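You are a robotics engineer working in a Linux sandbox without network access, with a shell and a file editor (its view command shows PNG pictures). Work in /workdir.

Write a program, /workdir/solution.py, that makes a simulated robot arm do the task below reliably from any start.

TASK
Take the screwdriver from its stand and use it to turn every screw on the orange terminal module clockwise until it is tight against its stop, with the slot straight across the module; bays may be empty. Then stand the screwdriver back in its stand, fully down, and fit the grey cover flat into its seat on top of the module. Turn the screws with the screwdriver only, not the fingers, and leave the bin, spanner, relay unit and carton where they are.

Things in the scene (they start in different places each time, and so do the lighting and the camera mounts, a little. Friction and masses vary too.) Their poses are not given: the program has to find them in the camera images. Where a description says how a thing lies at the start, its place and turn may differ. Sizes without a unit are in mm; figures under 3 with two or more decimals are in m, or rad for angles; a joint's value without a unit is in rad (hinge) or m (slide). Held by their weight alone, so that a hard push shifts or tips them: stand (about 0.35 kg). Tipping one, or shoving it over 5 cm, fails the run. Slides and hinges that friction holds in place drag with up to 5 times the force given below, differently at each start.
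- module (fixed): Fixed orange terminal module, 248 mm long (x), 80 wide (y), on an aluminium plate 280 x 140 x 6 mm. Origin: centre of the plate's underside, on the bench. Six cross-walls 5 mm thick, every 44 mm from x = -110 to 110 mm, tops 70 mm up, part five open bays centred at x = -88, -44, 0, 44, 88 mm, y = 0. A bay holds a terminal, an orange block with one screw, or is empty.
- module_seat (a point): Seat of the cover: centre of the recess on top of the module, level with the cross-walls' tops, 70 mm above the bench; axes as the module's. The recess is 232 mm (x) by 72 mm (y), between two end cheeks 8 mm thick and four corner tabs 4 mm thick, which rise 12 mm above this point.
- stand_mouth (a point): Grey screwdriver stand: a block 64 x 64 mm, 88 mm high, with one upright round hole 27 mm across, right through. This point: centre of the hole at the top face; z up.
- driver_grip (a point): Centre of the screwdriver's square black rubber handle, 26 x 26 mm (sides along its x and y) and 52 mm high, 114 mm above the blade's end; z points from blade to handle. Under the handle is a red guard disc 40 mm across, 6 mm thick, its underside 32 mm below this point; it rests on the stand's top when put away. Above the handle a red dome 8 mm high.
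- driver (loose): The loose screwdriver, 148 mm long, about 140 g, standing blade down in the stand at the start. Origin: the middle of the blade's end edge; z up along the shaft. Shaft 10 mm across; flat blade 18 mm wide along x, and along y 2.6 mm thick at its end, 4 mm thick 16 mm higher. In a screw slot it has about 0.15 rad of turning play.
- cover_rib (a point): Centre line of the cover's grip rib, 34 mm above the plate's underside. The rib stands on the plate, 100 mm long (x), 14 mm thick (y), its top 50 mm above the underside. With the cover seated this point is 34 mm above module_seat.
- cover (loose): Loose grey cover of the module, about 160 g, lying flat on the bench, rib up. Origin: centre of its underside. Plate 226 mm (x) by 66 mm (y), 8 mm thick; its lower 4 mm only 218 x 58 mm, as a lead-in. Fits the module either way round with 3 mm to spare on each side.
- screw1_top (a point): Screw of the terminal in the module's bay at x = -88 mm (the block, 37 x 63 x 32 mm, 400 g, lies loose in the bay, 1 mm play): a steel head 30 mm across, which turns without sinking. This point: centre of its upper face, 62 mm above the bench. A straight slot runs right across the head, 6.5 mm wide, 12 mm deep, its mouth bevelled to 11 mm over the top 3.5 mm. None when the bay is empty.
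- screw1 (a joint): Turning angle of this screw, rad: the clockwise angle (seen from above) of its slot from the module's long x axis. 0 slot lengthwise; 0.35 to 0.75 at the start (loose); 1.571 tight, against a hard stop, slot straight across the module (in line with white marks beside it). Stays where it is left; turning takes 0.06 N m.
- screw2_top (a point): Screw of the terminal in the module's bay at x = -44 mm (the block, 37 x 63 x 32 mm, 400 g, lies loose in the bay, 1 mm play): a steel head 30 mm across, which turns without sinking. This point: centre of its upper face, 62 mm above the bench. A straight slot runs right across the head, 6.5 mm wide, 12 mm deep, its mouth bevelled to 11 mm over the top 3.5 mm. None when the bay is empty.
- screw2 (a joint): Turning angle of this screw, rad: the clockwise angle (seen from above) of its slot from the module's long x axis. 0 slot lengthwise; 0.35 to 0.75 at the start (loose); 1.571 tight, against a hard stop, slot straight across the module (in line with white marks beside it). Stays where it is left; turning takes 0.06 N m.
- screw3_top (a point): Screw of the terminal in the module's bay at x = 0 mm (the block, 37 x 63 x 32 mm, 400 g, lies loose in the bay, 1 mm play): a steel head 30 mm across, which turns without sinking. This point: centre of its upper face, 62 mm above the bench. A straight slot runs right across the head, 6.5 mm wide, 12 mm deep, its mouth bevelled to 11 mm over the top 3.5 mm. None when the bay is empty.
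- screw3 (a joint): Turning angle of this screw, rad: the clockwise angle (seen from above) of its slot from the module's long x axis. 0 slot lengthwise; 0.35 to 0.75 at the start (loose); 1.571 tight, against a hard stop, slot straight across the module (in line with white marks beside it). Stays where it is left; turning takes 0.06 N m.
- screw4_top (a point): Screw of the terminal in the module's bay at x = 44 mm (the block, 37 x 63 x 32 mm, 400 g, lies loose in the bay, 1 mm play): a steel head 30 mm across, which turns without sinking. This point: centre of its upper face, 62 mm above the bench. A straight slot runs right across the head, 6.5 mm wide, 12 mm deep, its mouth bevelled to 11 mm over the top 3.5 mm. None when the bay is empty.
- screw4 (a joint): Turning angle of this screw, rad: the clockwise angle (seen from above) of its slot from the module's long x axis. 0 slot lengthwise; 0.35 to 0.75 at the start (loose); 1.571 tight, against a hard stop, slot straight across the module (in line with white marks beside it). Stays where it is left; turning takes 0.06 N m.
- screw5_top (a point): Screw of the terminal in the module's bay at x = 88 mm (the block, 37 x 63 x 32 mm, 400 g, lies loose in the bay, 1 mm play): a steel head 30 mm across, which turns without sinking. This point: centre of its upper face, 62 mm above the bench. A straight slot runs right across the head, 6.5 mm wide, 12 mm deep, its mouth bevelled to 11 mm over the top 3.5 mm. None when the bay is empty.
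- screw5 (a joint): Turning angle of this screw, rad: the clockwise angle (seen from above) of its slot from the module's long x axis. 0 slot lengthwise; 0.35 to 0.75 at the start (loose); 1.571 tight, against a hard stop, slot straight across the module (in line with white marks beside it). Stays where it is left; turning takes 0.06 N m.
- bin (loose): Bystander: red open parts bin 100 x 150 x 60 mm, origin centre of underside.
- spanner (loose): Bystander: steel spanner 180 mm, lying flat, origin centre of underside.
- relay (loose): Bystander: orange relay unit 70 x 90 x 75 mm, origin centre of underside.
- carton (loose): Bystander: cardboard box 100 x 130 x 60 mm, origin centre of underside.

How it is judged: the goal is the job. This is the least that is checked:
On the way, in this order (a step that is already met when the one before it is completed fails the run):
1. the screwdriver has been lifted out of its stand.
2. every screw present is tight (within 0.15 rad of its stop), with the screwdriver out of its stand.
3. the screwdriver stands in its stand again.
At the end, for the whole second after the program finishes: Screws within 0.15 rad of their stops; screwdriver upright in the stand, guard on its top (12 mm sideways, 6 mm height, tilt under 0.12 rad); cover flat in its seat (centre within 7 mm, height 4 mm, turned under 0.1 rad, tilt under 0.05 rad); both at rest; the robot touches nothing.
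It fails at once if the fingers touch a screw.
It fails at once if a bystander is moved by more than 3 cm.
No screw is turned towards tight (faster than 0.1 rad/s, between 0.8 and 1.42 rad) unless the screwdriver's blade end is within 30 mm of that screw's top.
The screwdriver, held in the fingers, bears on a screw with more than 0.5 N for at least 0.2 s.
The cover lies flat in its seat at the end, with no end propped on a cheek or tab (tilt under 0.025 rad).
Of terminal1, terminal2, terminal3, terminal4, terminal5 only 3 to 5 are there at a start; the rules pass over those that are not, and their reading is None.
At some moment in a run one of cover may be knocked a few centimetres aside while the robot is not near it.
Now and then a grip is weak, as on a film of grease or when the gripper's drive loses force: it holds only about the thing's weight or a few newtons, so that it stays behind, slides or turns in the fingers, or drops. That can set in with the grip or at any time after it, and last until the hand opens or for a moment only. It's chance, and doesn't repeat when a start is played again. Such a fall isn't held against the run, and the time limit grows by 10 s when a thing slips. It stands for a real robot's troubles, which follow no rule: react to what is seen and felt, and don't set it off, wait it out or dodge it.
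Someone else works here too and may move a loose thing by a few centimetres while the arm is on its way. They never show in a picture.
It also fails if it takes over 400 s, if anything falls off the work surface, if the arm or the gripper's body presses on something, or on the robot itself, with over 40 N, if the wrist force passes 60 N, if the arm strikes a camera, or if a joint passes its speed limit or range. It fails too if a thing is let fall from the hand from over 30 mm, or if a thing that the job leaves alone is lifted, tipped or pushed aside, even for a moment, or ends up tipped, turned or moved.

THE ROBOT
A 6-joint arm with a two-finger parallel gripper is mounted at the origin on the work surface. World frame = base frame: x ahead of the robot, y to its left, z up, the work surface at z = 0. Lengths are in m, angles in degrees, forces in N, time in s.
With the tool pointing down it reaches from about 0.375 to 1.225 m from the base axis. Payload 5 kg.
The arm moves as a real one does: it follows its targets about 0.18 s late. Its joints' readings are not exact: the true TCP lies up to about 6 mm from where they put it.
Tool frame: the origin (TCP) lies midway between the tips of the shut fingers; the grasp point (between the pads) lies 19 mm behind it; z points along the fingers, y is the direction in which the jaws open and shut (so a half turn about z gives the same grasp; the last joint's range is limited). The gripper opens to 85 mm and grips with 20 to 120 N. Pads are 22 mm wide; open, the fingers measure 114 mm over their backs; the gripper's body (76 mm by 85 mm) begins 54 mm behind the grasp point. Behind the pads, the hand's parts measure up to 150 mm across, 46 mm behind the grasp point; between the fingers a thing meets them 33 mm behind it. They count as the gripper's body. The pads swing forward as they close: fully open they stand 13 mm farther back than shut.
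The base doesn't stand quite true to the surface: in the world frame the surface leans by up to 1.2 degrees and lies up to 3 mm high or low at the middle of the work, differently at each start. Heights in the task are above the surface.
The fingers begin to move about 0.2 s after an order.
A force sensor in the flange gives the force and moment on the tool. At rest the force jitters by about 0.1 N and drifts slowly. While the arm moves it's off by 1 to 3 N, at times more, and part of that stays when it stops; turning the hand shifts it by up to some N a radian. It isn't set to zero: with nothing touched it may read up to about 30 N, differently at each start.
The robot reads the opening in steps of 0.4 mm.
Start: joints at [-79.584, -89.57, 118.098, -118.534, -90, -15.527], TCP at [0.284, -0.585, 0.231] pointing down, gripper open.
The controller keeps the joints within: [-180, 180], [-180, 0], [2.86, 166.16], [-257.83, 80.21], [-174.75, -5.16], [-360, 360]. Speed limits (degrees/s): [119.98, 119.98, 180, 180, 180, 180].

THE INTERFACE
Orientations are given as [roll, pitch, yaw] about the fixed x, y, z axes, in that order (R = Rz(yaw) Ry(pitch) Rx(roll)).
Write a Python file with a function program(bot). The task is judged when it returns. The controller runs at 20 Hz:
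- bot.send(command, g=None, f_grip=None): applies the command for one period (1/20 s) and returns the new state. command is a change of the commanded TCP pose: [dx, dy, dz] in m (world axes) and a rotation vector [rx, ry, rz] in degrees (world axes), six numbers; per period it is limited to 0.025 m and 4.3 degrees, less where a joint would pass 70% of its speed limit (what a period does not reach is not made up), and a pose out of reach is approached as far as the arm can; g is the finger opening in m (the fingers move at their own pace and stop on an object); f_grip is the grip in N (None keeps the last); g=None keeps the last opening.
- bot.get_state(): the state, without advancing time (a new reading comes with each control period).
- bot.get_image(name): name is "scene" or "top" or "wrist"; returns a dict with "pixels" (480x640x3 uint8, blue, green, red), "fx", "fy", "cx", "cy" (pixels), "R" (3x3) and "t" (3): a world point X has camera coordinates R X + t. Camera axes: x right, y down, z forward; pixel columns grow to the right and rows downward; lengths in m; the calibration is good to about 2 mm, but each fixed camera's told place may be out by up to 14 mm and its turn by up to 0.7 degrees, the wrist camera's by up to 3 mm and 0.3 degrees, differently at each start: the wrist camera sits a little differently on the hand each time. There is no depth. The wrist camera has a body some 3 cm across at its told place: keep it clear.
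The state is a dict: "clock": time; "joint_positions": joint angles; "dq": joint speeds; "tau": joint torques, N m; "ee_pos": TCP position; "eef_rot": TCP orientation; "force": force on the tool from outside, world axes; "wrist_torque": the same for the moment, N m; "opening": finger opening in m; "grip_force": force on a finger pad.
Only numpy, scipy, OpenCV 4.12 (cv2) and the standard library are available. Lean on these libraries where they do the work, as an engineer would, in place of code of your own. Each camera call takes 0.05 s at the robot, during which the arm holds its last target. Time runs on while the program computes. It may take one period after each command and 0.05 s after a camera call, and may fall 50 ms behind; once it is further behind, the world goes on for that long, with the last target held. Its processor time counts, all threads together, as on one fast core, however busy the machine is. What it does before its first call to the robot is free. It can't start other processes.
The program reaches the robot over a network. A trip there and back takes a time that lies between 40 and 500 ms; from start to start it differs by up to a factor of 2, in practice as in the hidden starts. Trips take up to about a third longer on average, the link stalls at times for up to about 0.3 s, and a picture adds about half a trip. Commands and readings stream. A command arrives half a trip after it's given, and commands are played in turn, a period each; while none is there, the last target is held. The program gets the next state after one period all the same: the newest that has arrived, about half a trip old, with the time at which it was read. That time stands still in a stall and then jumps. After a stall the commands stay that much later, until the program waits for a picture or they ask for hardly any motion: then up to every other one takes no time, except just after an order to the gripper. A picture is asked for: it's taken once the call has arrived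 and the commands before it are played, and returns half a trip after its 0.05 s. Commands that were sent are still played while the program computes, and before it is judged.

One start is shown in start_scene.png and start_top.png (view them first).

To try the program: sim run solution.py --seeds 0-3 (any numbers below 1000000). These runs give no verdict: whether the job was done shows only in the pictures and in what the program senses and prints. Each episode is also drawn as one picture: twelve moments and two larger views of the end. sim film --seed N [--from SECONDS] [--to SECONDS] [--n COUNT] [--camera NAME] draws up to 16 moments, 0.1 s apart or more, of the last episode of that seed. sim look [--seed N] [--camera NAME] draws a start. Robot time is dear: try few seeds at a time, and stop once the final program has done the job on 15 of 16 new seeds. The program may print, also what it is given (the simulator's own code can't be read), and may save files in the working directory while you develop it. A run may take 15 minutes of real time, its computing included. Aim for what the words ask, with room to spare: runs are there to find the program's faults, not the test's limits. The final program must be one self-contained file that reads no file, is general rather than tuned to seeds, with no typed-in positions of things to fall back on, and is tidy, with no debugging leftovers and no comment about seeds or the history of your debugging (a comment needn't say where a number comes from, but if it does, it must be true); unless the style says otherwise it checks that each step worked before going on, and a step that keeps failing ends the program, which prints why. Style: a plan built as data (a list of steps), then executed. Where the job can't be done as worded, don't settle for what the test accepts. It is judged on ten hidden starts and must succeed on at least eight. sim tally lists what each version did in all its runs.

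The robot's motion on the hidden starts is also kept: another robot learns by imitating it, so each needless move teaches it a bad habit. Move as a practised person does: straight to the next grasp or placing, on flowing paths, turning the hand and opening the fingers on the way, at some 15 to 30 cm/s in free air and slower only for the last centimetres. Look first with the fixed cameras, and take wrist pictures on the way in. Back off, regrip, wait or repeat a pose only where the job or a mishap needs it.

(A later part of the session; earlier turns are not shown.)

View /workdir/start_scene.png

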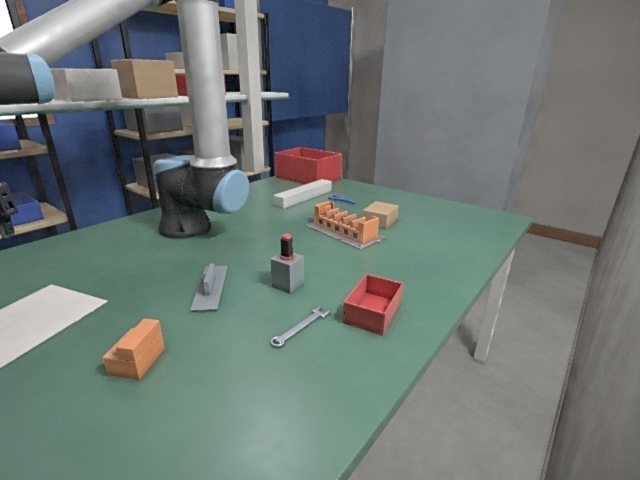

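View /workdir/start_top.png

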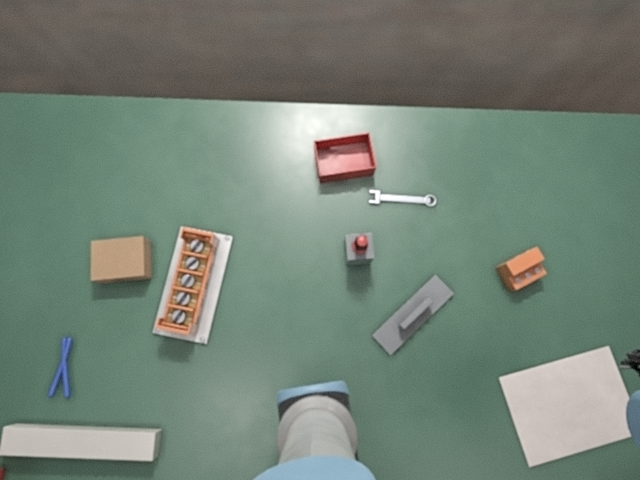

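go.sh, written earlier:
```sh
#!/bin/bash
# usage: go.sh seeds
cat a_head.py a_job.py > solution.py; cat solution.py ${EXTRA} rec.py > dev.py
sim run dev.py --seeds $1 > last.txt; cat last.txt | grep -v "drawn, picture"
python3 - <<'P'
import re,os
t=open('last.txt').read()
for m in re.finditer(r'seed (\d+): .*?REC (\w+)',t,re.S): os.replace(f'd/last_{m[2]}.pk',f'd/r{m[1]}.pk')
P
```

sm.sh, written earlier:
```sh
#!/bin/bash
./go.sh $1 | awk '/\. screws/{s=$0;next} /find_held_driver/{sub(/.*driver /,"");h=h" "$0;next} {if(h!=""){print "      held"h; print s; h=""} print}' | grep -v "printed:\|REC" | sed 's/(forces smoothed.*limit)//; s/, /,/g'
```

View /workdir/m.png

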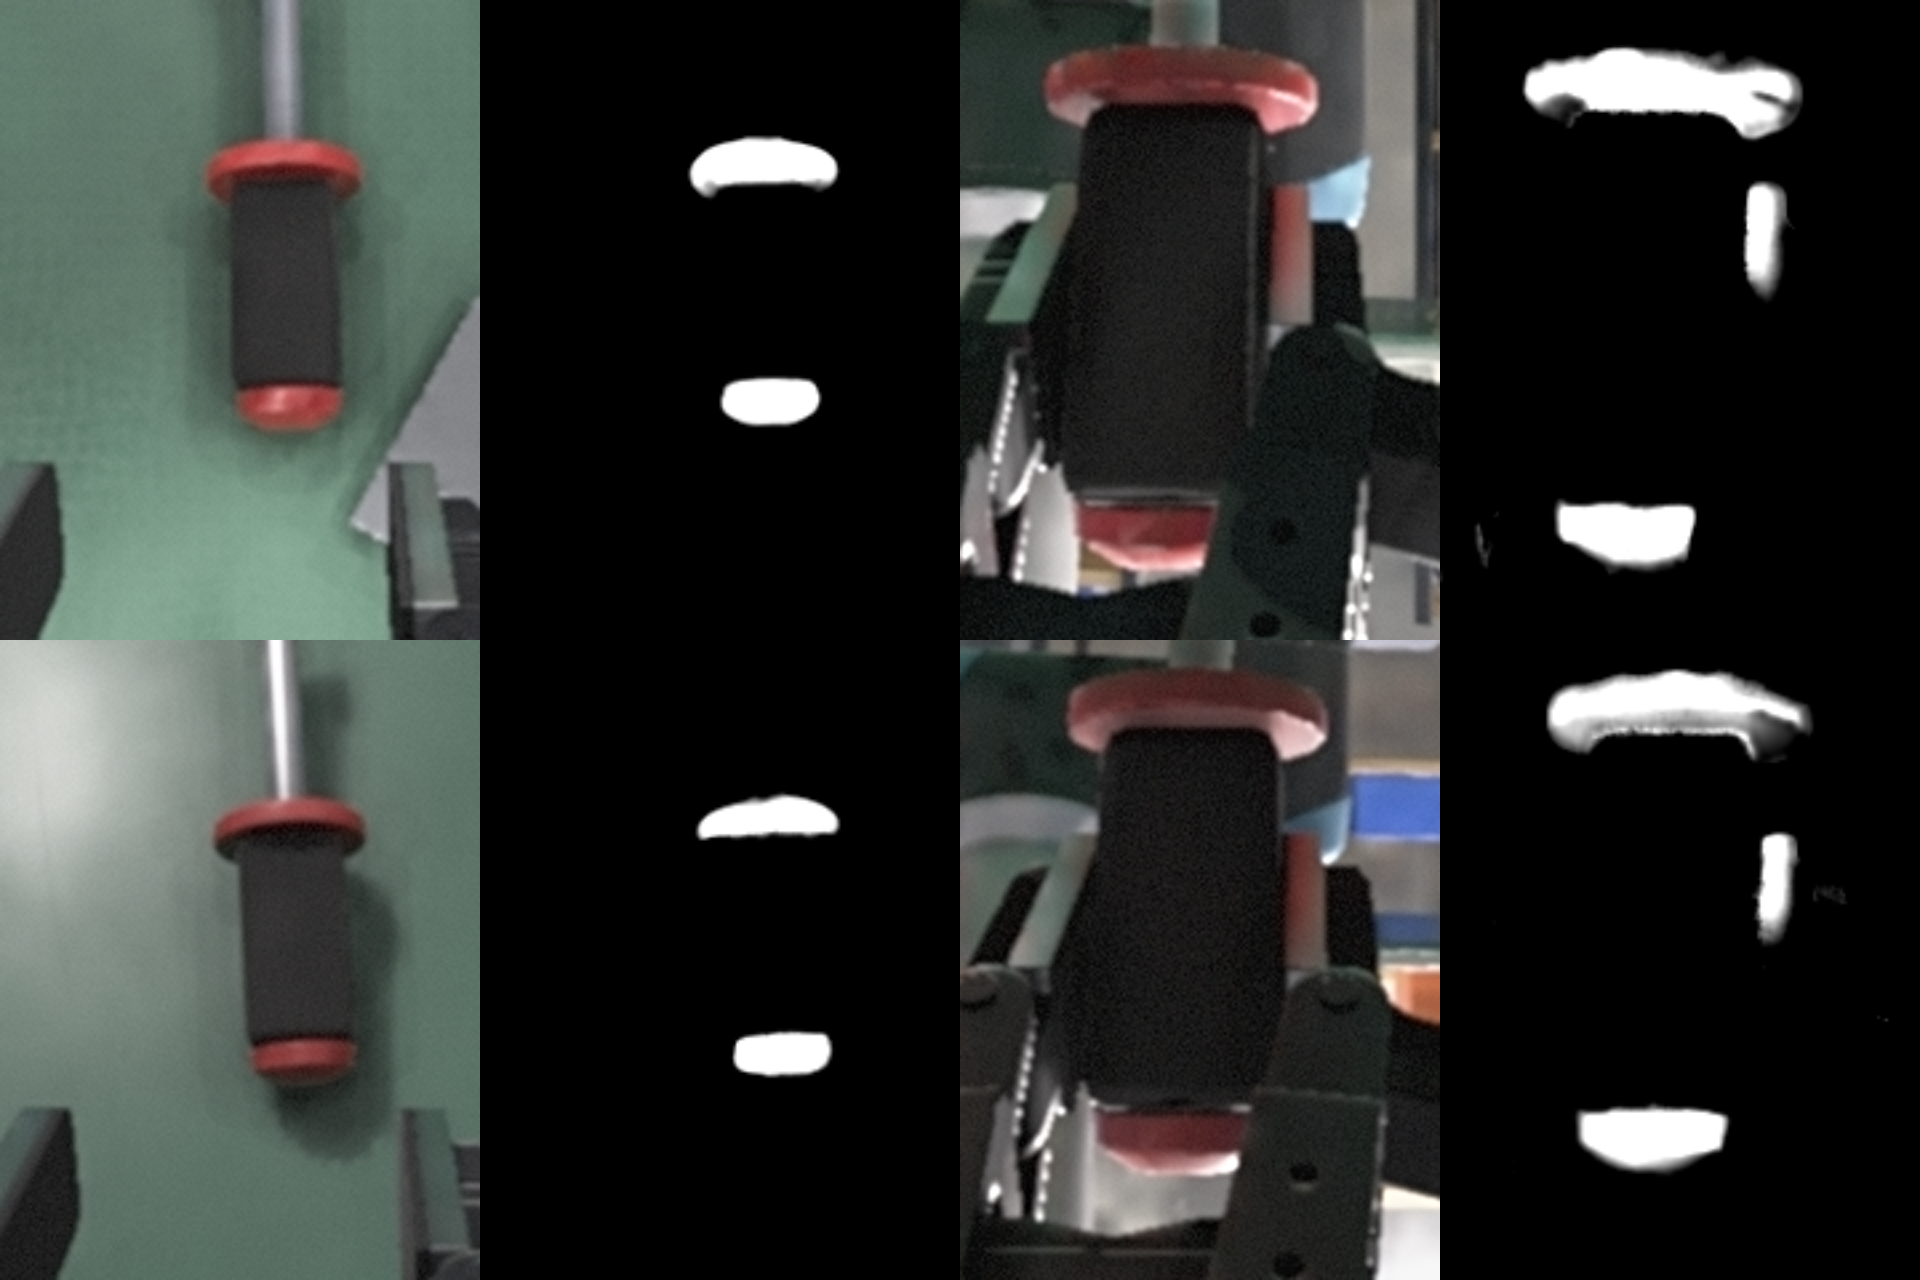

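```bash
cd /workdir && cat a_job.py; cat go.sh sm.sh
```

```bash
cd /workdir && cat a_head.py
```

```bash
cd /workdir && cat a_sil.py; cat inj2.py inj3.py; sim tally
```

```text

# ---------------------------------------------------------------- motion

FAST, BRISK, SLOW, CREEP, FEEL = 0.27, 0.15, 0.05, 0.018, 0.007   # m/s
SPIN = 75 * DEG                                                   # rad/s

Leg = namedtuple("Leg", "goal speed spin", defaults=(FAST, SPIN))


class Arm:
    """Streams smooth paths and keeps track of the commanded pose of the hand."""

    def __init__(self, bot):
        self.bot = bot
        self.state = bot.get_state()
        self.target = self.measured()
        self.order = {}

    @property
    def opening(self):
        return self.state["opening"]

    def measured(self):
        turn = Rotation.from_euler("xyz", self.state["eef_rot"], degrees=True)
        return pose(self.state["ee_pos"], rotvec=turn.as_rotvec())

    def fingers(self, opening, force=None):
        """Order the fingers with the next command."""
        self.order = {"g": opening, "f_grip": force}

    def send(self, step=np.zeros(6)):
        self.state = self.bot.send([*step[:3], *step[3:] / DEG], **self.order)
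        self.order = {}
        self.target = pose(self.target[:3, 3] + step[:3], rotvec=step[3:]) @ pose(rotvec=rotvec_of(self.target))

    def move(self, *legs, until=None, blend=0.35):
        """Run through the legs with rounded corners.  Stops and returns True once until() holds."""
        def difference(A, B):
            return np.r_[B[:3, 3] - A[:3, 3], rotvec_of(B @ inv(A))]

        times, path, start = [0.0], [np.zeros(6)], self.target
        for leg in legs:
            step = difference(start, leg.goal)
            times.append(times[-1] + max(norm(step[:3]) / leg.speed, norm(step[3:]) / leg.spin, 1e-6))
            path.append(path[-1] + step)
            start = leg.goal
        if times[-1] < 0.1 * PERIOD:
            return False
        ticks = np.arange(np.ceil(times[-1] / PERIOD) + 1) * PERIOD
        window = np.hanning(round(blend / PERIOD) + 2)[1:-1]
        steps = np.column_stack([np.convolve(np.diff(np.interp(ticks, times, axis)), window / window.sum())
                                 for axis in np.transpose(path)])
        for i, step in enumerate(steps, 1):
            self.send(step if i < len(steps) else difference(self.target, start))
            if until and until():
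                return True
        return False

    def travel(self, goal, clearance):
        """Go to goal, rising first if the way there would be lower than clearance."""
        legs = [Leg(goal)]
        if self.target[2, 3] < clearance - 5 * MM and norm((goal - self.target)[:2, 3]) > 0.02:
            legs.insert(0, Leg(at_height(self.target, clearance)))
        self.move(*legs)

    def wait(self, until, limit):
        for _ in range(round(limit / PERIOD)):
            if until():
                break
            self.send()

    def pushed(self, limit):
        """A test for an upward force on the tool, over what the sensor reads now."""
        zero = self.state["force"][2]
        return lambda: self.state["force"][2] - zero > limit

    def back_off(self, height):
        """Take the load off at once, then rise."""
        self.send(np.array([0, 0, np.clip(self.state["ee_pos"][2] - self.target[2, 3] + 2 * MM, 0, 0.02), 0, 0, 0]))
        self.move(Leg(up(height) @ self.target, BRISK), blend=0.15)

    def grip(self, width, tolerance=2.5 * MM):
        """Close the fingers; returns whether they stop on something of that width."""
        self.fingers(0.0, GRIP_FORCE)
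        self.send()
        self.wait(lambda: self.opening < 2 * MM
                  or self.opening < width + tolerance and self.state["grip_force"] > GRIP_FORCE / 2, 1.8)
        return abs(self.opening - width) < tolerance

    def release(self, opening=OPEN):
        clear = min(self.opening + 5 * MM, opening - 2 * MM)
        self.fingers(opening)
        self.send()
        self.wait(lambda: self.opening > clear, 1.6)


# ---------------------------------------------------------------- the job

GRIP_FORCE = 40
HANDLE_WIDTH, RIB_WIDTH = 0.026, 0.014
DRIVER_GRASP = up(0.097) @ DOWN    # the hand in the screwdriver's frame
COVER_GRASP = up(0.017) @ DOWN
# The screwdriver in the hand: the fingers hold it leaning a little towards one of them.
DRIVER_HELD = inv(DRIVER_GRASP) @ about(HANDLE_CENTRE, pose(rotvec=(0.6 * DEG, 0, 0)))
ABOVE_DRIVER = 0.185               # a height that clears the screwdriver in its stand
ABOVE_THINGS = 0.100               # a height that clears everything else

TIGHT = np.pi / 2
TIGHT_TOLERANCE = 0.09             # in a picture
BLADE_LAG = 14 * DEG               # the hand leads a turning screw by at least this
MOST_LAG = 32 * DEG
STOP_TORQUE = 0.09                 # N m over the turning torque
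SLOT_DEPTH, BLADE_DEPTH = 12 * MM, 8 * MM
HOP = 22 * MM                      # the blade's height over the heads between screws

MOST_TRIES = 4
TIME_LIMIT = 370


class Mishap(Exception):
    """A step did not work.  remedy lists the steps to run before it is tried again, if it is."""

    def __init__(self, why, *remedy, again=True):
        super().__init__(why)
        self.remedy, self.again = list(remedy), again


def cover_gap(cover, point, half=(0.113, 0.033)):
    """Distance over the bench from a point to a rectangle in the cover's frame."""
    return norm(np.maximum(np.abs(apply(inv(cover), point)[:2]) - half, 0))


class Job:
    def __init__(self, bot):
        self.bot = bot
        self.arm = Arm(bot)
        self.start = self.arm.target
        self.mount = None
        self.module = self.stand = self.cover = None
        self.screws = {}
        self.held = None            # the held thing's pose in the hand
        self.seen_held = None       # the screwdriver's, as the camera saw it last
        self.lost_at = None         # the hand's pose when something left it
        self.blade_yaw = None       # the blade's likely heading in the stand
        self.proven = False         # whether the blade has entered a slot since the last grasp
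        self.weak = False           # whether this grasp has slipped
        self.blocked = 0            # reasons so far to doubt the way into a slot or the seat
        self.lag = BLADE_LAG

    # ---- seeing

    def look(self):
        """A wrist picture, with the camera's mount corrected and the hand screened off."""
        view = View(self.bot.get_image("wrist"))
        self.arm.state = self.bot.get_state()
        view.hand = inv(MOUNT @ view.E)
        if self.mount is None:
            self.mount = camera_mount(view)
            if self.mount is None:
                raise Mishap("the gripper does not show in the wrist picture")
        view.E = inv(view.hand @ self.mount)
        view.screens = [(view.hand, hand_boxes(self.arm.opening))]
        return view

    def holding(self, T):
        """The hand's pose that puts the held thing at T."""
        return T @ inv(self.held)

    def on_bench(self, T, height=0.0):
        """T laid parallel to the bench, whose lean is the module's."""
        bench = pose(self.stand[:3, 3], rotvec=rotvec_of(self.module))
        local = inv(bench) @ T
        return bench @ pose((*local[:2, 3], height), yaw_of(local))

    def grasped(self, held):
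        self.held, self.seen_held, self.proven, self.weak = held, None, False, False

    def driver_gone(self):
        return self.arm.opening < HANDLE_WIDTH - 5 * MM

    def note_loss(self):
        self.lost_at, self.held = self.arm.measured(), None

    def watch_driver(self, view, loose=False):
        """Follow the screwdriver in the hand.  Returns whether it has slipped; held is None if it is gone."""
        seen = None if self.driver_gone() else find_held_driver(view, self.held, loose)
        if seen is None:
            self.note_loss()
            return True
        fresh = self.seen_held is None
        change = inv(self.held if fresh else self.seen_held) @ seen
        slipped = abs(change[2, 3]) > 3.5 * MM or abs(change[0, 3]) > (6 if fresh else 4) * MM
        if slipped or loose:
            self.held = seen
        elif fresh:   # its height is known better from the grasp, but it keeps the bench's lean
            self.held = self.held @ about(HANDLE_CENTRE, pose(rotvec=(0, -change[0, 3] / HANDLE_CENTRE[2], 0)))
        self.weak |= slipped
        if slipped or fresh:
            self.seen_held = seen
        view.screens.append((view.hand @ self.held, DRIVER_BOXES))
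        return slipped

    def read_screws(self, view):
        for x in BAYS:
            screw = read_bay(view, self.module, x)
            if screw is not False:
                self.screws[x] = screw

    def loose_screws(self):
        return [x for x in BAYS if self.screws[x] and self.screws[x].angle < TIGHT - TIGHT_TOLERANCE]

    def survey(self):
        view = View(self.bot.get_image("top"))
        self.module, self.stand, self.cover = spot_module(view), spot_stand(view), spot_cover(view)
        if self.module is None or self.stand is None:
            raise Mishap("the module or the stand does not show in the top picture")
        self.module, _ = view.fit(MODULE, self.module, (5, 5, 1), (0.1, 0.1, 3), (3, 2))
        self.screws = dict.fromkeys(BAYS)
        self.read_screws(view)

    # ---- the screwdriver and its stand

    def take_driver(self):
        arm = self.arm
        first = self.blade_yaw is None
        arm.fingers(OPEN)
        arm.travel(pose(self.stand[:3, 3] + (0.005, 0.012, 0.21)) @ DOWN, ABOVE_DRIVER)
        arm.wait(lambda: abs(arm.opening - OPEN) < 0.5 * MM, 1.5)
        view = self.look()
        stand = find_stand(view, self.stand) if first else find_stand_again(view, self.stand, STAND)
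        if stand is None:
            raise Mishap("the stand does not show in the wrist picture")
        if first:   # the top camera's error is much the same for all things
            error = pose(stand[:3, 3] - self.stand[:3, 3])
            self.module = error @ self.module
            self.cover = None if self.cover is None else error @ self.cover
            self.blade_yaw = yaw_of(stand)
        self.stand = stand
        driver = find_standing_driver(view, stand)
        if driver is None:
            self.lost_at = arm.target if self.lost_at is None else self.lost_at
            raise Mishap("the screwdriver is not in its stand", *RESCUE)
        driver = turned_towards(pose(driver[:3, 3], yaw_of(driver)), wrap(self.blade_yaw, np.pi), np.pi / 2)
        self.blade_yaw = yaw_of(driver)
        grasp = driver @ DRIVER_GRASP
        if arm.move(Leg(up(0.068) @ grasp), Leg(up(0.012) @ grasp, BRISK), Leg(grasp, SLOW), until=arm.pushed(15)):
            arm.back_off(0.07)
            raise Mishap("the fingers met something on the way to the handle")
        if not arm.grip(HANDLE_WIDTH):
            arm.release()
            arm.move(Leg(up(0.09) @ grasp))
            raise Mishap("the fingers did not close on the handle's flats")
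        self.grasped(DRIVER_HELD)

    def lift_driver(self):
        """Draw the screwdriver straight out, and see that the blade is clear before going sideways."""
        arm = self.arm
        arm.move(Leg(up(0.008) @ arm.target, BRISK), Leg(up(GUARD + 0.024) @ arm.target), until=self.driver_gone)
        view = self.look()
        if self.watch_driver(view):
            if self.held is None:
                raise Mishap("the screwdriver stayed behind", ("take_driver",))
            raise Mishap("the screwdriver slid in the fingers", ("stow_driver",), ("take_driver",))
        if blade_lies_crosswise(view, view.hand @ self.held):
            raise Mishap("the blade lies crosswise in the hand", *REGRASP_ACROSS)

    def choose_other_flats(self):
        self.blade_yaw += np.pi / 2

    def go_to_stand(self):
        """Carry the screwdriver upright to above the hole, turning the hand towards its next task."""
        arm = self.arm
        if self.held is None:
            return
        driver = arm.target @ self.held
        slanted = self.held[2, 2] > -0.9
        if slanted:   # the hand has to lean away from the robot's base
            yaw = np.arctan2(self.stand[1, 3], self.stand[0, 3])
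        elif self.loose_screws() or self.cover is None:
            yaw = 0.0
        else:
            yaw = yaw_of(driver) + wrap(yaw_of(self.cover) - yaw_of(driver), np.pi) / 2
        hover = self.holding(pose(self.stand[:3, 3] + (0, 0, STAND_TOP + 0.026), yaw))
        if slanted:
            midway = pose((arm.target[:3, 3] + hover[:3, 3]) / 2, (yaw_of(arm.target) + yaw) / 2) @ DOWN
            legs = [Leg(at_height(arm.target, 0.2)), Leg(at_height(midway, 0.26)), Leg(up(0.02) @ hover), Leg(hover)]
        else:
            legs = [Leg(at_height(between(arm.target, hover, 0.05), hover[2, 3] - 0.008)), Leg(hover)]
        if arm.move(*legs, until=self.driver_gone):
            return self.note_loss()
        view = self.look()
        self.watch_driver(view, slanted)
        stand = find_stand_again(view, self.stand, EMPTY_STAND)
        if stand is None and self.held is not None:
            raise Mishap("the stand does not show in the wrist picture")
        self.stand = self.stand if stand is None else stand

    def stow_driver(self):
        """Lower the screwdriver from above the hole and let go."""
        arm = self.arm
        if self.held is None:
            return
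        driver = arm.target @ self.held
        home = self.holding(pose(apply(self.stand, STOWED[:3, 3]), yaw_of(driver)))
        height = driver[2, 3] - apply(self.stand, STOWED[:3, 3])[2]
        arm.move(Leg(up(height) @ home, BRISK))
        entry = SLOW if self.proven else CREEP
        profile = ((GUARD + 0.005, BRISK), (GUARD - 0.004, entry), (0.008, BRISK), (0.003, SLOW), (0.0003, CREEP))
        if arm.move(*[Leg(up(h) @ home, speed) for h, speed in profile if h < height], until=arm.pushed(10)):
            if arm.state["ee_pos"][2] - home[2, 3] > 6 * MM:
                arm.back_off(0.02)
                raise Mishap("the blade missed the stand's hole", ("go_to_stand",))
            arm.back_off(0.0)
        arm.release()
        self.blade_yaw, self.held, self.lost_at = yaw_of(driver), None, None
        arm.move(Leg(arm.target @ up(-0.092)))

    def check_stowed(self):
        arm = self.arm
        if self.lost_at is not None or tilt_of(arm.target @ DOWN) > 20 * DEG:
            arm.fingers(OPEN)
            arm.travel(pose(self.stand[:3, 3] + (0, 0, 0.21)) @ DOWN, 0.21)
        if find_standing_driver(self.look(), self.stand) is None:
            self.lost_at = arm.target if self.lost_at is None else self.lost_at
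            raise Mishap("the screwdriver is not in its stand", *RESCUE)

    def pick_up_driver(self):
        """Find a dropped screwdriver and take it by the handle, the hand leaning at most 30 degrees."""
        arm = self.arm
        arm.fingers(OPEN)
        views = []
        for side in (-0.06, 0.06):
            arm.travel(pose((self.lost_at[0, 3], self.lost_at[1, 3] + side, 0.36)) @ DOWN, 0.25)
            views.append(self.look())
< truncated lines 335-351 >
...r)
        self.held[1, 3] = 0
        if not gripped:
            arm.release()
        if not gripped or arm.move(Leg(arm.target @ up(-0.1), BRISK), until=self.driver_gone):
            self.note_loss()
            arm.move(Leg(at_height(arm.target, 0.25)), Leg(at_height(pose(grasp[:3, 3], yaw_of(grasp) / 2) @ DOWN, 0.3)))
            raise Mishap("the dropped screwdriver could not be gripped")

    def rescue_grasp(self, driver):
        """The hand on a lying screwdriver's handle, drawn back until the finger tips clear what is below."""
        slant = np.clip(tilt_of(driver) - 30 * DEG, 0, 65 * DEG)
        grasp = driver @ about(HANDLE_CENTRE, pose(rotvec=(0, slant, 0))) @ DRIVER_GRASP
        over_module = cover_gap(self.module, grasp[:3, 3], (0.124, 0.04)) < 0.02 and grasp[2, 3] > 0.045
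        floor = apply(self.module, (0, 0, SEAT + 2 * MM))[2] if over_module else self.on_bench(grasp)[2, 3] + 3 * MM
        lowest = grasp[2, 3] - 0.011 * abs(grasp[2, 0])
        return grasp @ up(min(0, (floor - lowest) / grasp[2, 2]))

    # ---- the screws

    def over_screw(self, x, height, angle=None):
        screw = self.screws[x]
        angle = screw.angle if angle is None else angle
        return self.holding(self.module @ pose(screw.offset + (0, 0, height), -angle))

    def blade_in_module(self, hand):
        return inv(self.module) @ hand @ self.held

    def dropped(self):
        """The mishap of a screwdriver that has left the hand away from its stand."""
        if self.held is not None:
            self.note_loss()
        again = FETCH + [("go_to_module",)] if self.loose_screws() else []
        return Mishap("the screwdriver dropped", *RESCUE, *again)

    def go_to_module(self):
        arm = self.arm
        loose = self.loose_screws()
        above = self.module @ pose((loose[0] if loose else 0, 0, SCREW_TOP + 0.048), -0.55)
        if arm.move(Leg(self.holding(above)), until=self.driver_gone):
            raise self.dropped()
        view = self.look()
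        slipped = self.watch_driver(view)
        module = find_module(view, self.module)
        if module is not None:
            self.module = module
            self.read_screws(view)
        if self.held is None:
            raise self.dropped()
        if module is None:
            raise Mishap("the module does not show in the wrist picture")
        if slipped and self.loose_screws():
            raise Mishap("the screwdriver slid in the fingers", ("regrip", self.loose_screws()[0]), again=False)

    def enter_slot(self, x):
        """Hop to a screw and lower the blade into its slot, by feel if this grasp is still untried."""
        arm = self.arm
        blade = self.blade_in_module(arm.target)[:3, 3] - self.screws[x].offset
        hop = HOP - 4 * MM if norm(blade[:2]) > 8 * MM else np.clip(blade[2], 3 * MM, HOP - 4 * MM)
        legs = [Leg(self.over_screw(x, hop), BRISK), Leg(self.over_screw(x, 2.5 * MM), SLOW)]
        if blade[2] < hop - 2 * MM:
            legs.insert(0, Leg(up(hop - blade[2]) @ arm.target, BRISK))
        if not self.proven:
            legs.append(Leg(self.over_screw(x, -3 * MM), FEEL))
        pushed = arm.pushed(9)
        if arm.move(*legs, Leg(self.over_screw(x, -BLADE_DEPTH), CREEP),
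                    until=lambda: pushed() or self.driver_gone(), blend=0.25):
            self.entry_failed(x)
        return pushed

    def entry_failed(self, x):
        arm = self.arm
        if self.driver_gone():
            raise self.dropped()
        arm.back_off(0.0)
        self.proven = False
        self.blocked += 1
        self.leave_slot(x, -yaw_of(self.blade_in_module(arm.target)))
        if self.blocked % 2:
            raise Mishap("the blade missed the slot")
        raise Mishap("the blade missed the slot again", ("go_to_stand",), *REGRASP_ACROSS, ("lift_driver",),
                     ("go_to_module",))

    def turn_screw(self, x, pushed):
        """Turn until the torque rises at the stop.  Returns whether it did."""
        arm = self.arm
        start, zero = self.screws[x].angle, arm.state["wrist_torque"][2]
        running, readings = [], []

        def at_stop():
            angle = -yaw_of(self.blade_in_module(arm.measured()))
            torque = arm.state["wrist_torque"][2] - zero
            readings.append(angle)
            if start + 25 * DEG < angle < TIGHT + 6 * DEG:
                running.append(torque)
            return angle > TIGHT + 6 * DEG and torque > (np.median(running) if running else 0.3) + STOP_TORQUE

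        def twisted():
            return arm.opening > HANDLE_WIDTH + 2 * MM

        def jammed():
            return arm.state["wrist_torque"][2] - zero > 0.8 or pushed() and readings[-1] < start + 10 * DEG

        quick = [Leg(self.over_screw(x, -BLADE_DEPTH, a), spin=60 * DEG)
                 for a in np.linspace(start, TIGHT + self.lag, 4)[1:]]
        last = Leg(self.over_screw(x, -BLADE_DEPTH, TIGHT + MOST_LAG), spin=10 * DEG)
        stopped = arm.move(*quick, last, blend=0.2, until=lambda: at_stop() or twisted() or jammed())
        if twisted():
            arm.move(Leg(self.over_screw(x, -BLADE_DEPTH, readings[-1] - 8 * DEG)), blend=0.2)
            self.screws[x] = self.screws[x]._replace(angle=np.clip(readings[-1] - 20 * DEG, start, TIGHT))
            self.weak = True
            raise Mishap("the handle turned in the fingers", ("regrip", x))
        if stopped and not at_stop():
            self.entry_failed(x)
        if stopped:
            self.lag = max(BLADE_LAG, readings[-1] - TIGHT - 4 * DEG)
        return stopped

    def leave_slot(self, x, angle):
        """Ease the blade to an angle, lift it and look at the screwdriver, the module and the screws."""
        arm = self.arm
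        height = self.blade_in_module(arm.target)[2, 3] - SCREW_TOP
        arm.move(Leg(self.over_screw(x, height, angle)), Leg(self.over_screw(x, HOP, angle), 0.09), blend=0.25)
        view = self.look()
        slipped = self.watch_driver(view)
        if self.held is None:
            raise self.dropped()
        module, quality = view.fit(MODULE, self.module, (1, 1, 1), (0.2, 0.2, 0.3), (4, 3, 2, 2))
        if quality > 0.6:
            self.module = module
            self.read_screws(view)
        if slipped:
            raise Mishap("the screwdriver slid in the fingers", ("regrip", x))

    def tighten(self, x):
        if x not in self.loose_screws():
            return
        felt = self.turn_screw(x, self.enter_slot(x))
        self.screws[x] = self.screws[x]._replace(angle=TIGHT)
        self.proven, self.blocked = felt, 0
        self.leave_slot(x, TIGHT + 3 * DEG)
        if x in self.loose_screws():
            self.weak = not felt
            raise Mishap("the screw is not tight yet", ("regrip", x))

    def regrip(self, x):
        """Stand the screwdriver in a slot, held loosely between the pads, and take it afresh."""
        arm = self.arm
        if self.held is None or not self.weak:
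            return
        blade = self.blade_in_module(arm.target)
        if blade[2, 3] > SCREW_TOP - 3 * MM or norm((blade[:3, 3] - self.screws[x].offset)[:2]) > 0.012:
            self.proven = False
            self.enter_slot(x)
            blade = self.blade_in_module(arm.target)
        upright = self.module @ pose(blade[:3, 3], yaw_of(blade))
        arm.move(Leg(self.holding(upright), SLOW))
        arm.release(HANDLE_WIDTH + 0.014)
        self.grasped(DRIVER_HELD)
        arm.move(Leg(self.holding(upright @ up(SCREW_TOP - SLOT_DEPTH - blade[2, 3])), BRISK), blend=0.2)
        if not arm.grip(HANDLE_WIDTH, 5 * MM):
            raise self.dropped()
        self.leave_slot(x, -yaw_of(blade))

    def check_screws(self):
        loose = self.loose_screws()
        if loose:
            raise Mishap("a screw is still loose", *[("tighten", x) for x in loose])

    # ---- the cover

    def take_cover(self):
        arm = self.arm
        if self.cover is None:
            raise Mishap("the cover's place is not known", ("search_cover",))
        raised = (inv(self.on_bench(self.cover)) @ self.cover)[2, 3] > 0.04
        guess = turned_towards(self.cover if raised else self.on_bench(self.cover),
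                               np.clip(yaw_of(arm.target), -1.2, 1.2), np.pi)
        hover = guess @ pose((0.01, 0, 0.11)) @ DOWN
        arm.fingers(OPEN)
        arm.move(*self.over_the_stand(arm.target, hover, (0.02, 0.04), 0.0), Leg(hover))
        cover, quality = find_cover(self.look(), guess, 0.095, 30, raised)
        if quality < 0.6:
            raise Mishap("the cover does not show in the wrist picture", ("search_cover",))
        self.cover, self.blocked = cover, int(raised)
        # Open wide if there is room; next to the stand, open less and take the rib off centre.
        options = [(0.0, 0.062), (0.0, 0.038), (0.03, 0.038), (-0.03, 0.038)]
        room = [cover_gap(cover @ pose((along, 0, 0)), self.stand[:3, 3], (0.02, 0.038 + opening / 2))
                for along, opening in options]
        along, opening = options[np.argmax(np.minimum(room, 0.045))]
        self.held = inv(pose((along, 0, 0)) @ COVER_GRASP)
        grasp = self.holding(cover)
        arm.fingers(opening)
        if arm.move(Leg(grasp @ up(-0.045), BRISK), Leg(grasp @ up(-0.01), 0.1), Leg(grasp, SLOW), until=arm.pushed(15)):
            arm.back_off(0.06)
            raise Mishap("the fingers met something on the way to the rib")
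        if not arm.grip(RIB_WIDTH):
            arm.release()
            arm.move(Leg(up(0.06) @ grasp))
            raise Mishap("the fingers did not close on the rib")

    def over_the_stand(self, start, goal, half, hang):
        """Legs that keep a rectangle, hanging under the hand, above the screwdriver on the way to goal."""
        way = [between(start, goal, share) for share in np.linspace(0, 1, 21)]
        near = [T for T in way if cover_gap(T, self.stand[:3, 3], half) < 0.06]
        return [Leg(at_height(T, max(T[2, 3], ABOVE_DRIVER + hang))) for T in near[:1] + near[-1:]]

    def cover_gone(self):
        return self.arm.opening < RIB_WIDTH - 5 * MM

    def cover_lost(self):
        self.note_loss()
        nearby = norm((self.lost_at - self.cover)[:2, 3]) < 0.05
        return Mishap("the cover left the fingers", *([] if nearby else [("search_cover",)]), ("take_cover",))

    def fit_cover(self):
        arm = self.arm
        if self.held is None:
            return
        seat = turned_towards(self.module, yaw_of(arm.target @ self.held), np.pi) @ up(SEAT)
        hang = self.held[2, 3]
        hover = self.holding(seat @ up(0.036))
        lifted = at_height(arm.target, max(arm.target[2, 3], ABOVE_THINGS + hang))
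        reach = 0.113 + abs(self.held[0, 3])
        if arm.move(Leg(between(arm.target, lifted, 0.08), BRISK), Leg(lifted),
                    *self.over_the_stand(lifted, hover, (reach, 0.033), hang),
                    Leg(hover), until=self.cover_gone):
            raise self.cover_lost()
        seen = find_held_cover(self.look(), self.held)
        if self.cover_gone():
            raise self.cover_lost()
        if seen is not None and norm((inv(self.held) @ seen @ pose((0.1, 0, 0)))[:3, 3] - (0.1, 0, 0)) > 2.5 * MM:
            self.held = seen
        home = self.holding(seat)
        pushed = arm.pushed(6)
        entry = FEEL if self.blocked or seen is None else CREEP
        if arm.move(Leg(up(0.016) @ home, BRISK), Leg(up(0.0003) @ home, entry),
                    until=lambda: pushed() or self.cover_gone()) and not self.cover_gone():
            propped = arm.state["ee_pos"][2] - home[2, 3] > 5 * MM
            arm.back_off(0.02 if propped else 0.0)
            if propped:
                self.blocked += 1
                raise Mishap("the cover caught on the seat's rim")
        arm.release()
        self.held, self.cover = None, seat
        arm.move(Leg(up(0.1) @ home))

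    def check_cover(self):
        view = self.look()
        view.screens.append((self.module, MODULE.boxes[2:]))
        if not cover_is_seated(view, self.module):
            self.lost_at, self.cover = self.arm.target, self.cover @ up(6 * MM)
            raise Mishap("the cover is not flat in its seat", ("take_cover",), ("fit_cover",))

    def search_cover(self):
        """Look for the cover from high above where it was last, else with the top camera."""
        arm = self.arm
        arm.fingers(OPEN)
        last = self.cover if self.lost_at is None else self.lost_at
        if last is not None:
            arm.travel(pose((*last[:2, 3], 0.3)) @ DOWN, 0.22)
            view = self.look()
            finds = [find_cover(view, self.on_bench(pose(last[:3, 3]), height), 0.12, 90, height > 0)
                     for height in (0.0, SEAT + 6 * MM)]
            self.cover, quality = max(finds, key=lambda find: find[1])
            self.lost_at = None
            if quality > 0.65:
                return
        arm.travel(self.start, 0.22)
        self.cover = spot_cover(View(self.bot.get_image("top")))
        if self.cover is None:
            raise Mishap("the cover is not to be seen lying rib up")


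# ---------------------------------------------------------------- the plan

FETCH = [("take_driver",), ("lift_driver",)]
PUT_BACK = [("go_to_stand",), ("stow_driver",)]
RESCUE = [("pick_up_driver",), *PUT_BACK]
REGRASP_ACROSS = [("stow_driver",), ("choose_other_flats",), ("take_driver",)]

PLAN = [
    ("survey",),
    *FETCH,
    ("go_to_module",),
    *[("tighten", x) for x in BAYS],
    ("check_screws",),
    *PUT_BACK,
    ("check_stowed",),
    ("take_cover",),
    ("fit_cover",),
    ("check_cover",),
]


def program(bot):
    job = Job(bot)
    steps, failures = list(PLAN), Counter()
    while steps:
        step = steps.pop(0)
        try:
            getattr(job, step[0])(*step[1:])
        except Mishap as mishap:
            failures[step] += 1
            now = job.arm.state["clock"]
            print(f"{now:.1f} s, {step[0]}: {mishap}")
            if failures[step] >= MOST_TRIES or now > TIME_LIMIT:
                print(f"Giving up: {step[0]} keeps failing, as {mishap}.")
                return
            again = mishap.again and step not in mishap.remedy
            steps[:0] = mishap.remedy + [step] * again
    print("Done: the screws are tight, the screwdriver is in its stand and the cover is seated.")
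#!/bin/bash
# usage: go.sh seeds
cat a_head.py a_sil.py a_job.py > solution.py; cat solution.py spy.py ${EXTRA} rec.py > dev.py
sim run dev.py --seeds $1 > last.txt; cat last.txt | grep -v "drawn, picture"
python3 - <<'P'
import re,os
t=open('last.txt').read()
for m in re.finditer(r'seed (\d+): .*?REC (\w+)',t,re.S): os.replace(f'd/last_{m[2]}.pk',f'd/r{m[1]}.pk')
P
#!/bin/bash
./go.sh $1 | awk '/\. screws/{s=$0;next} /find_held_driver/{sub(/.*driver /,"");h=h" "$0;next} {if(h!=""){print "      held"h; print s; h=""} print}' | grep -v "printed:\|REC" | sed 's/(forces smoothed.*limit)//; s/, /,/g'
```

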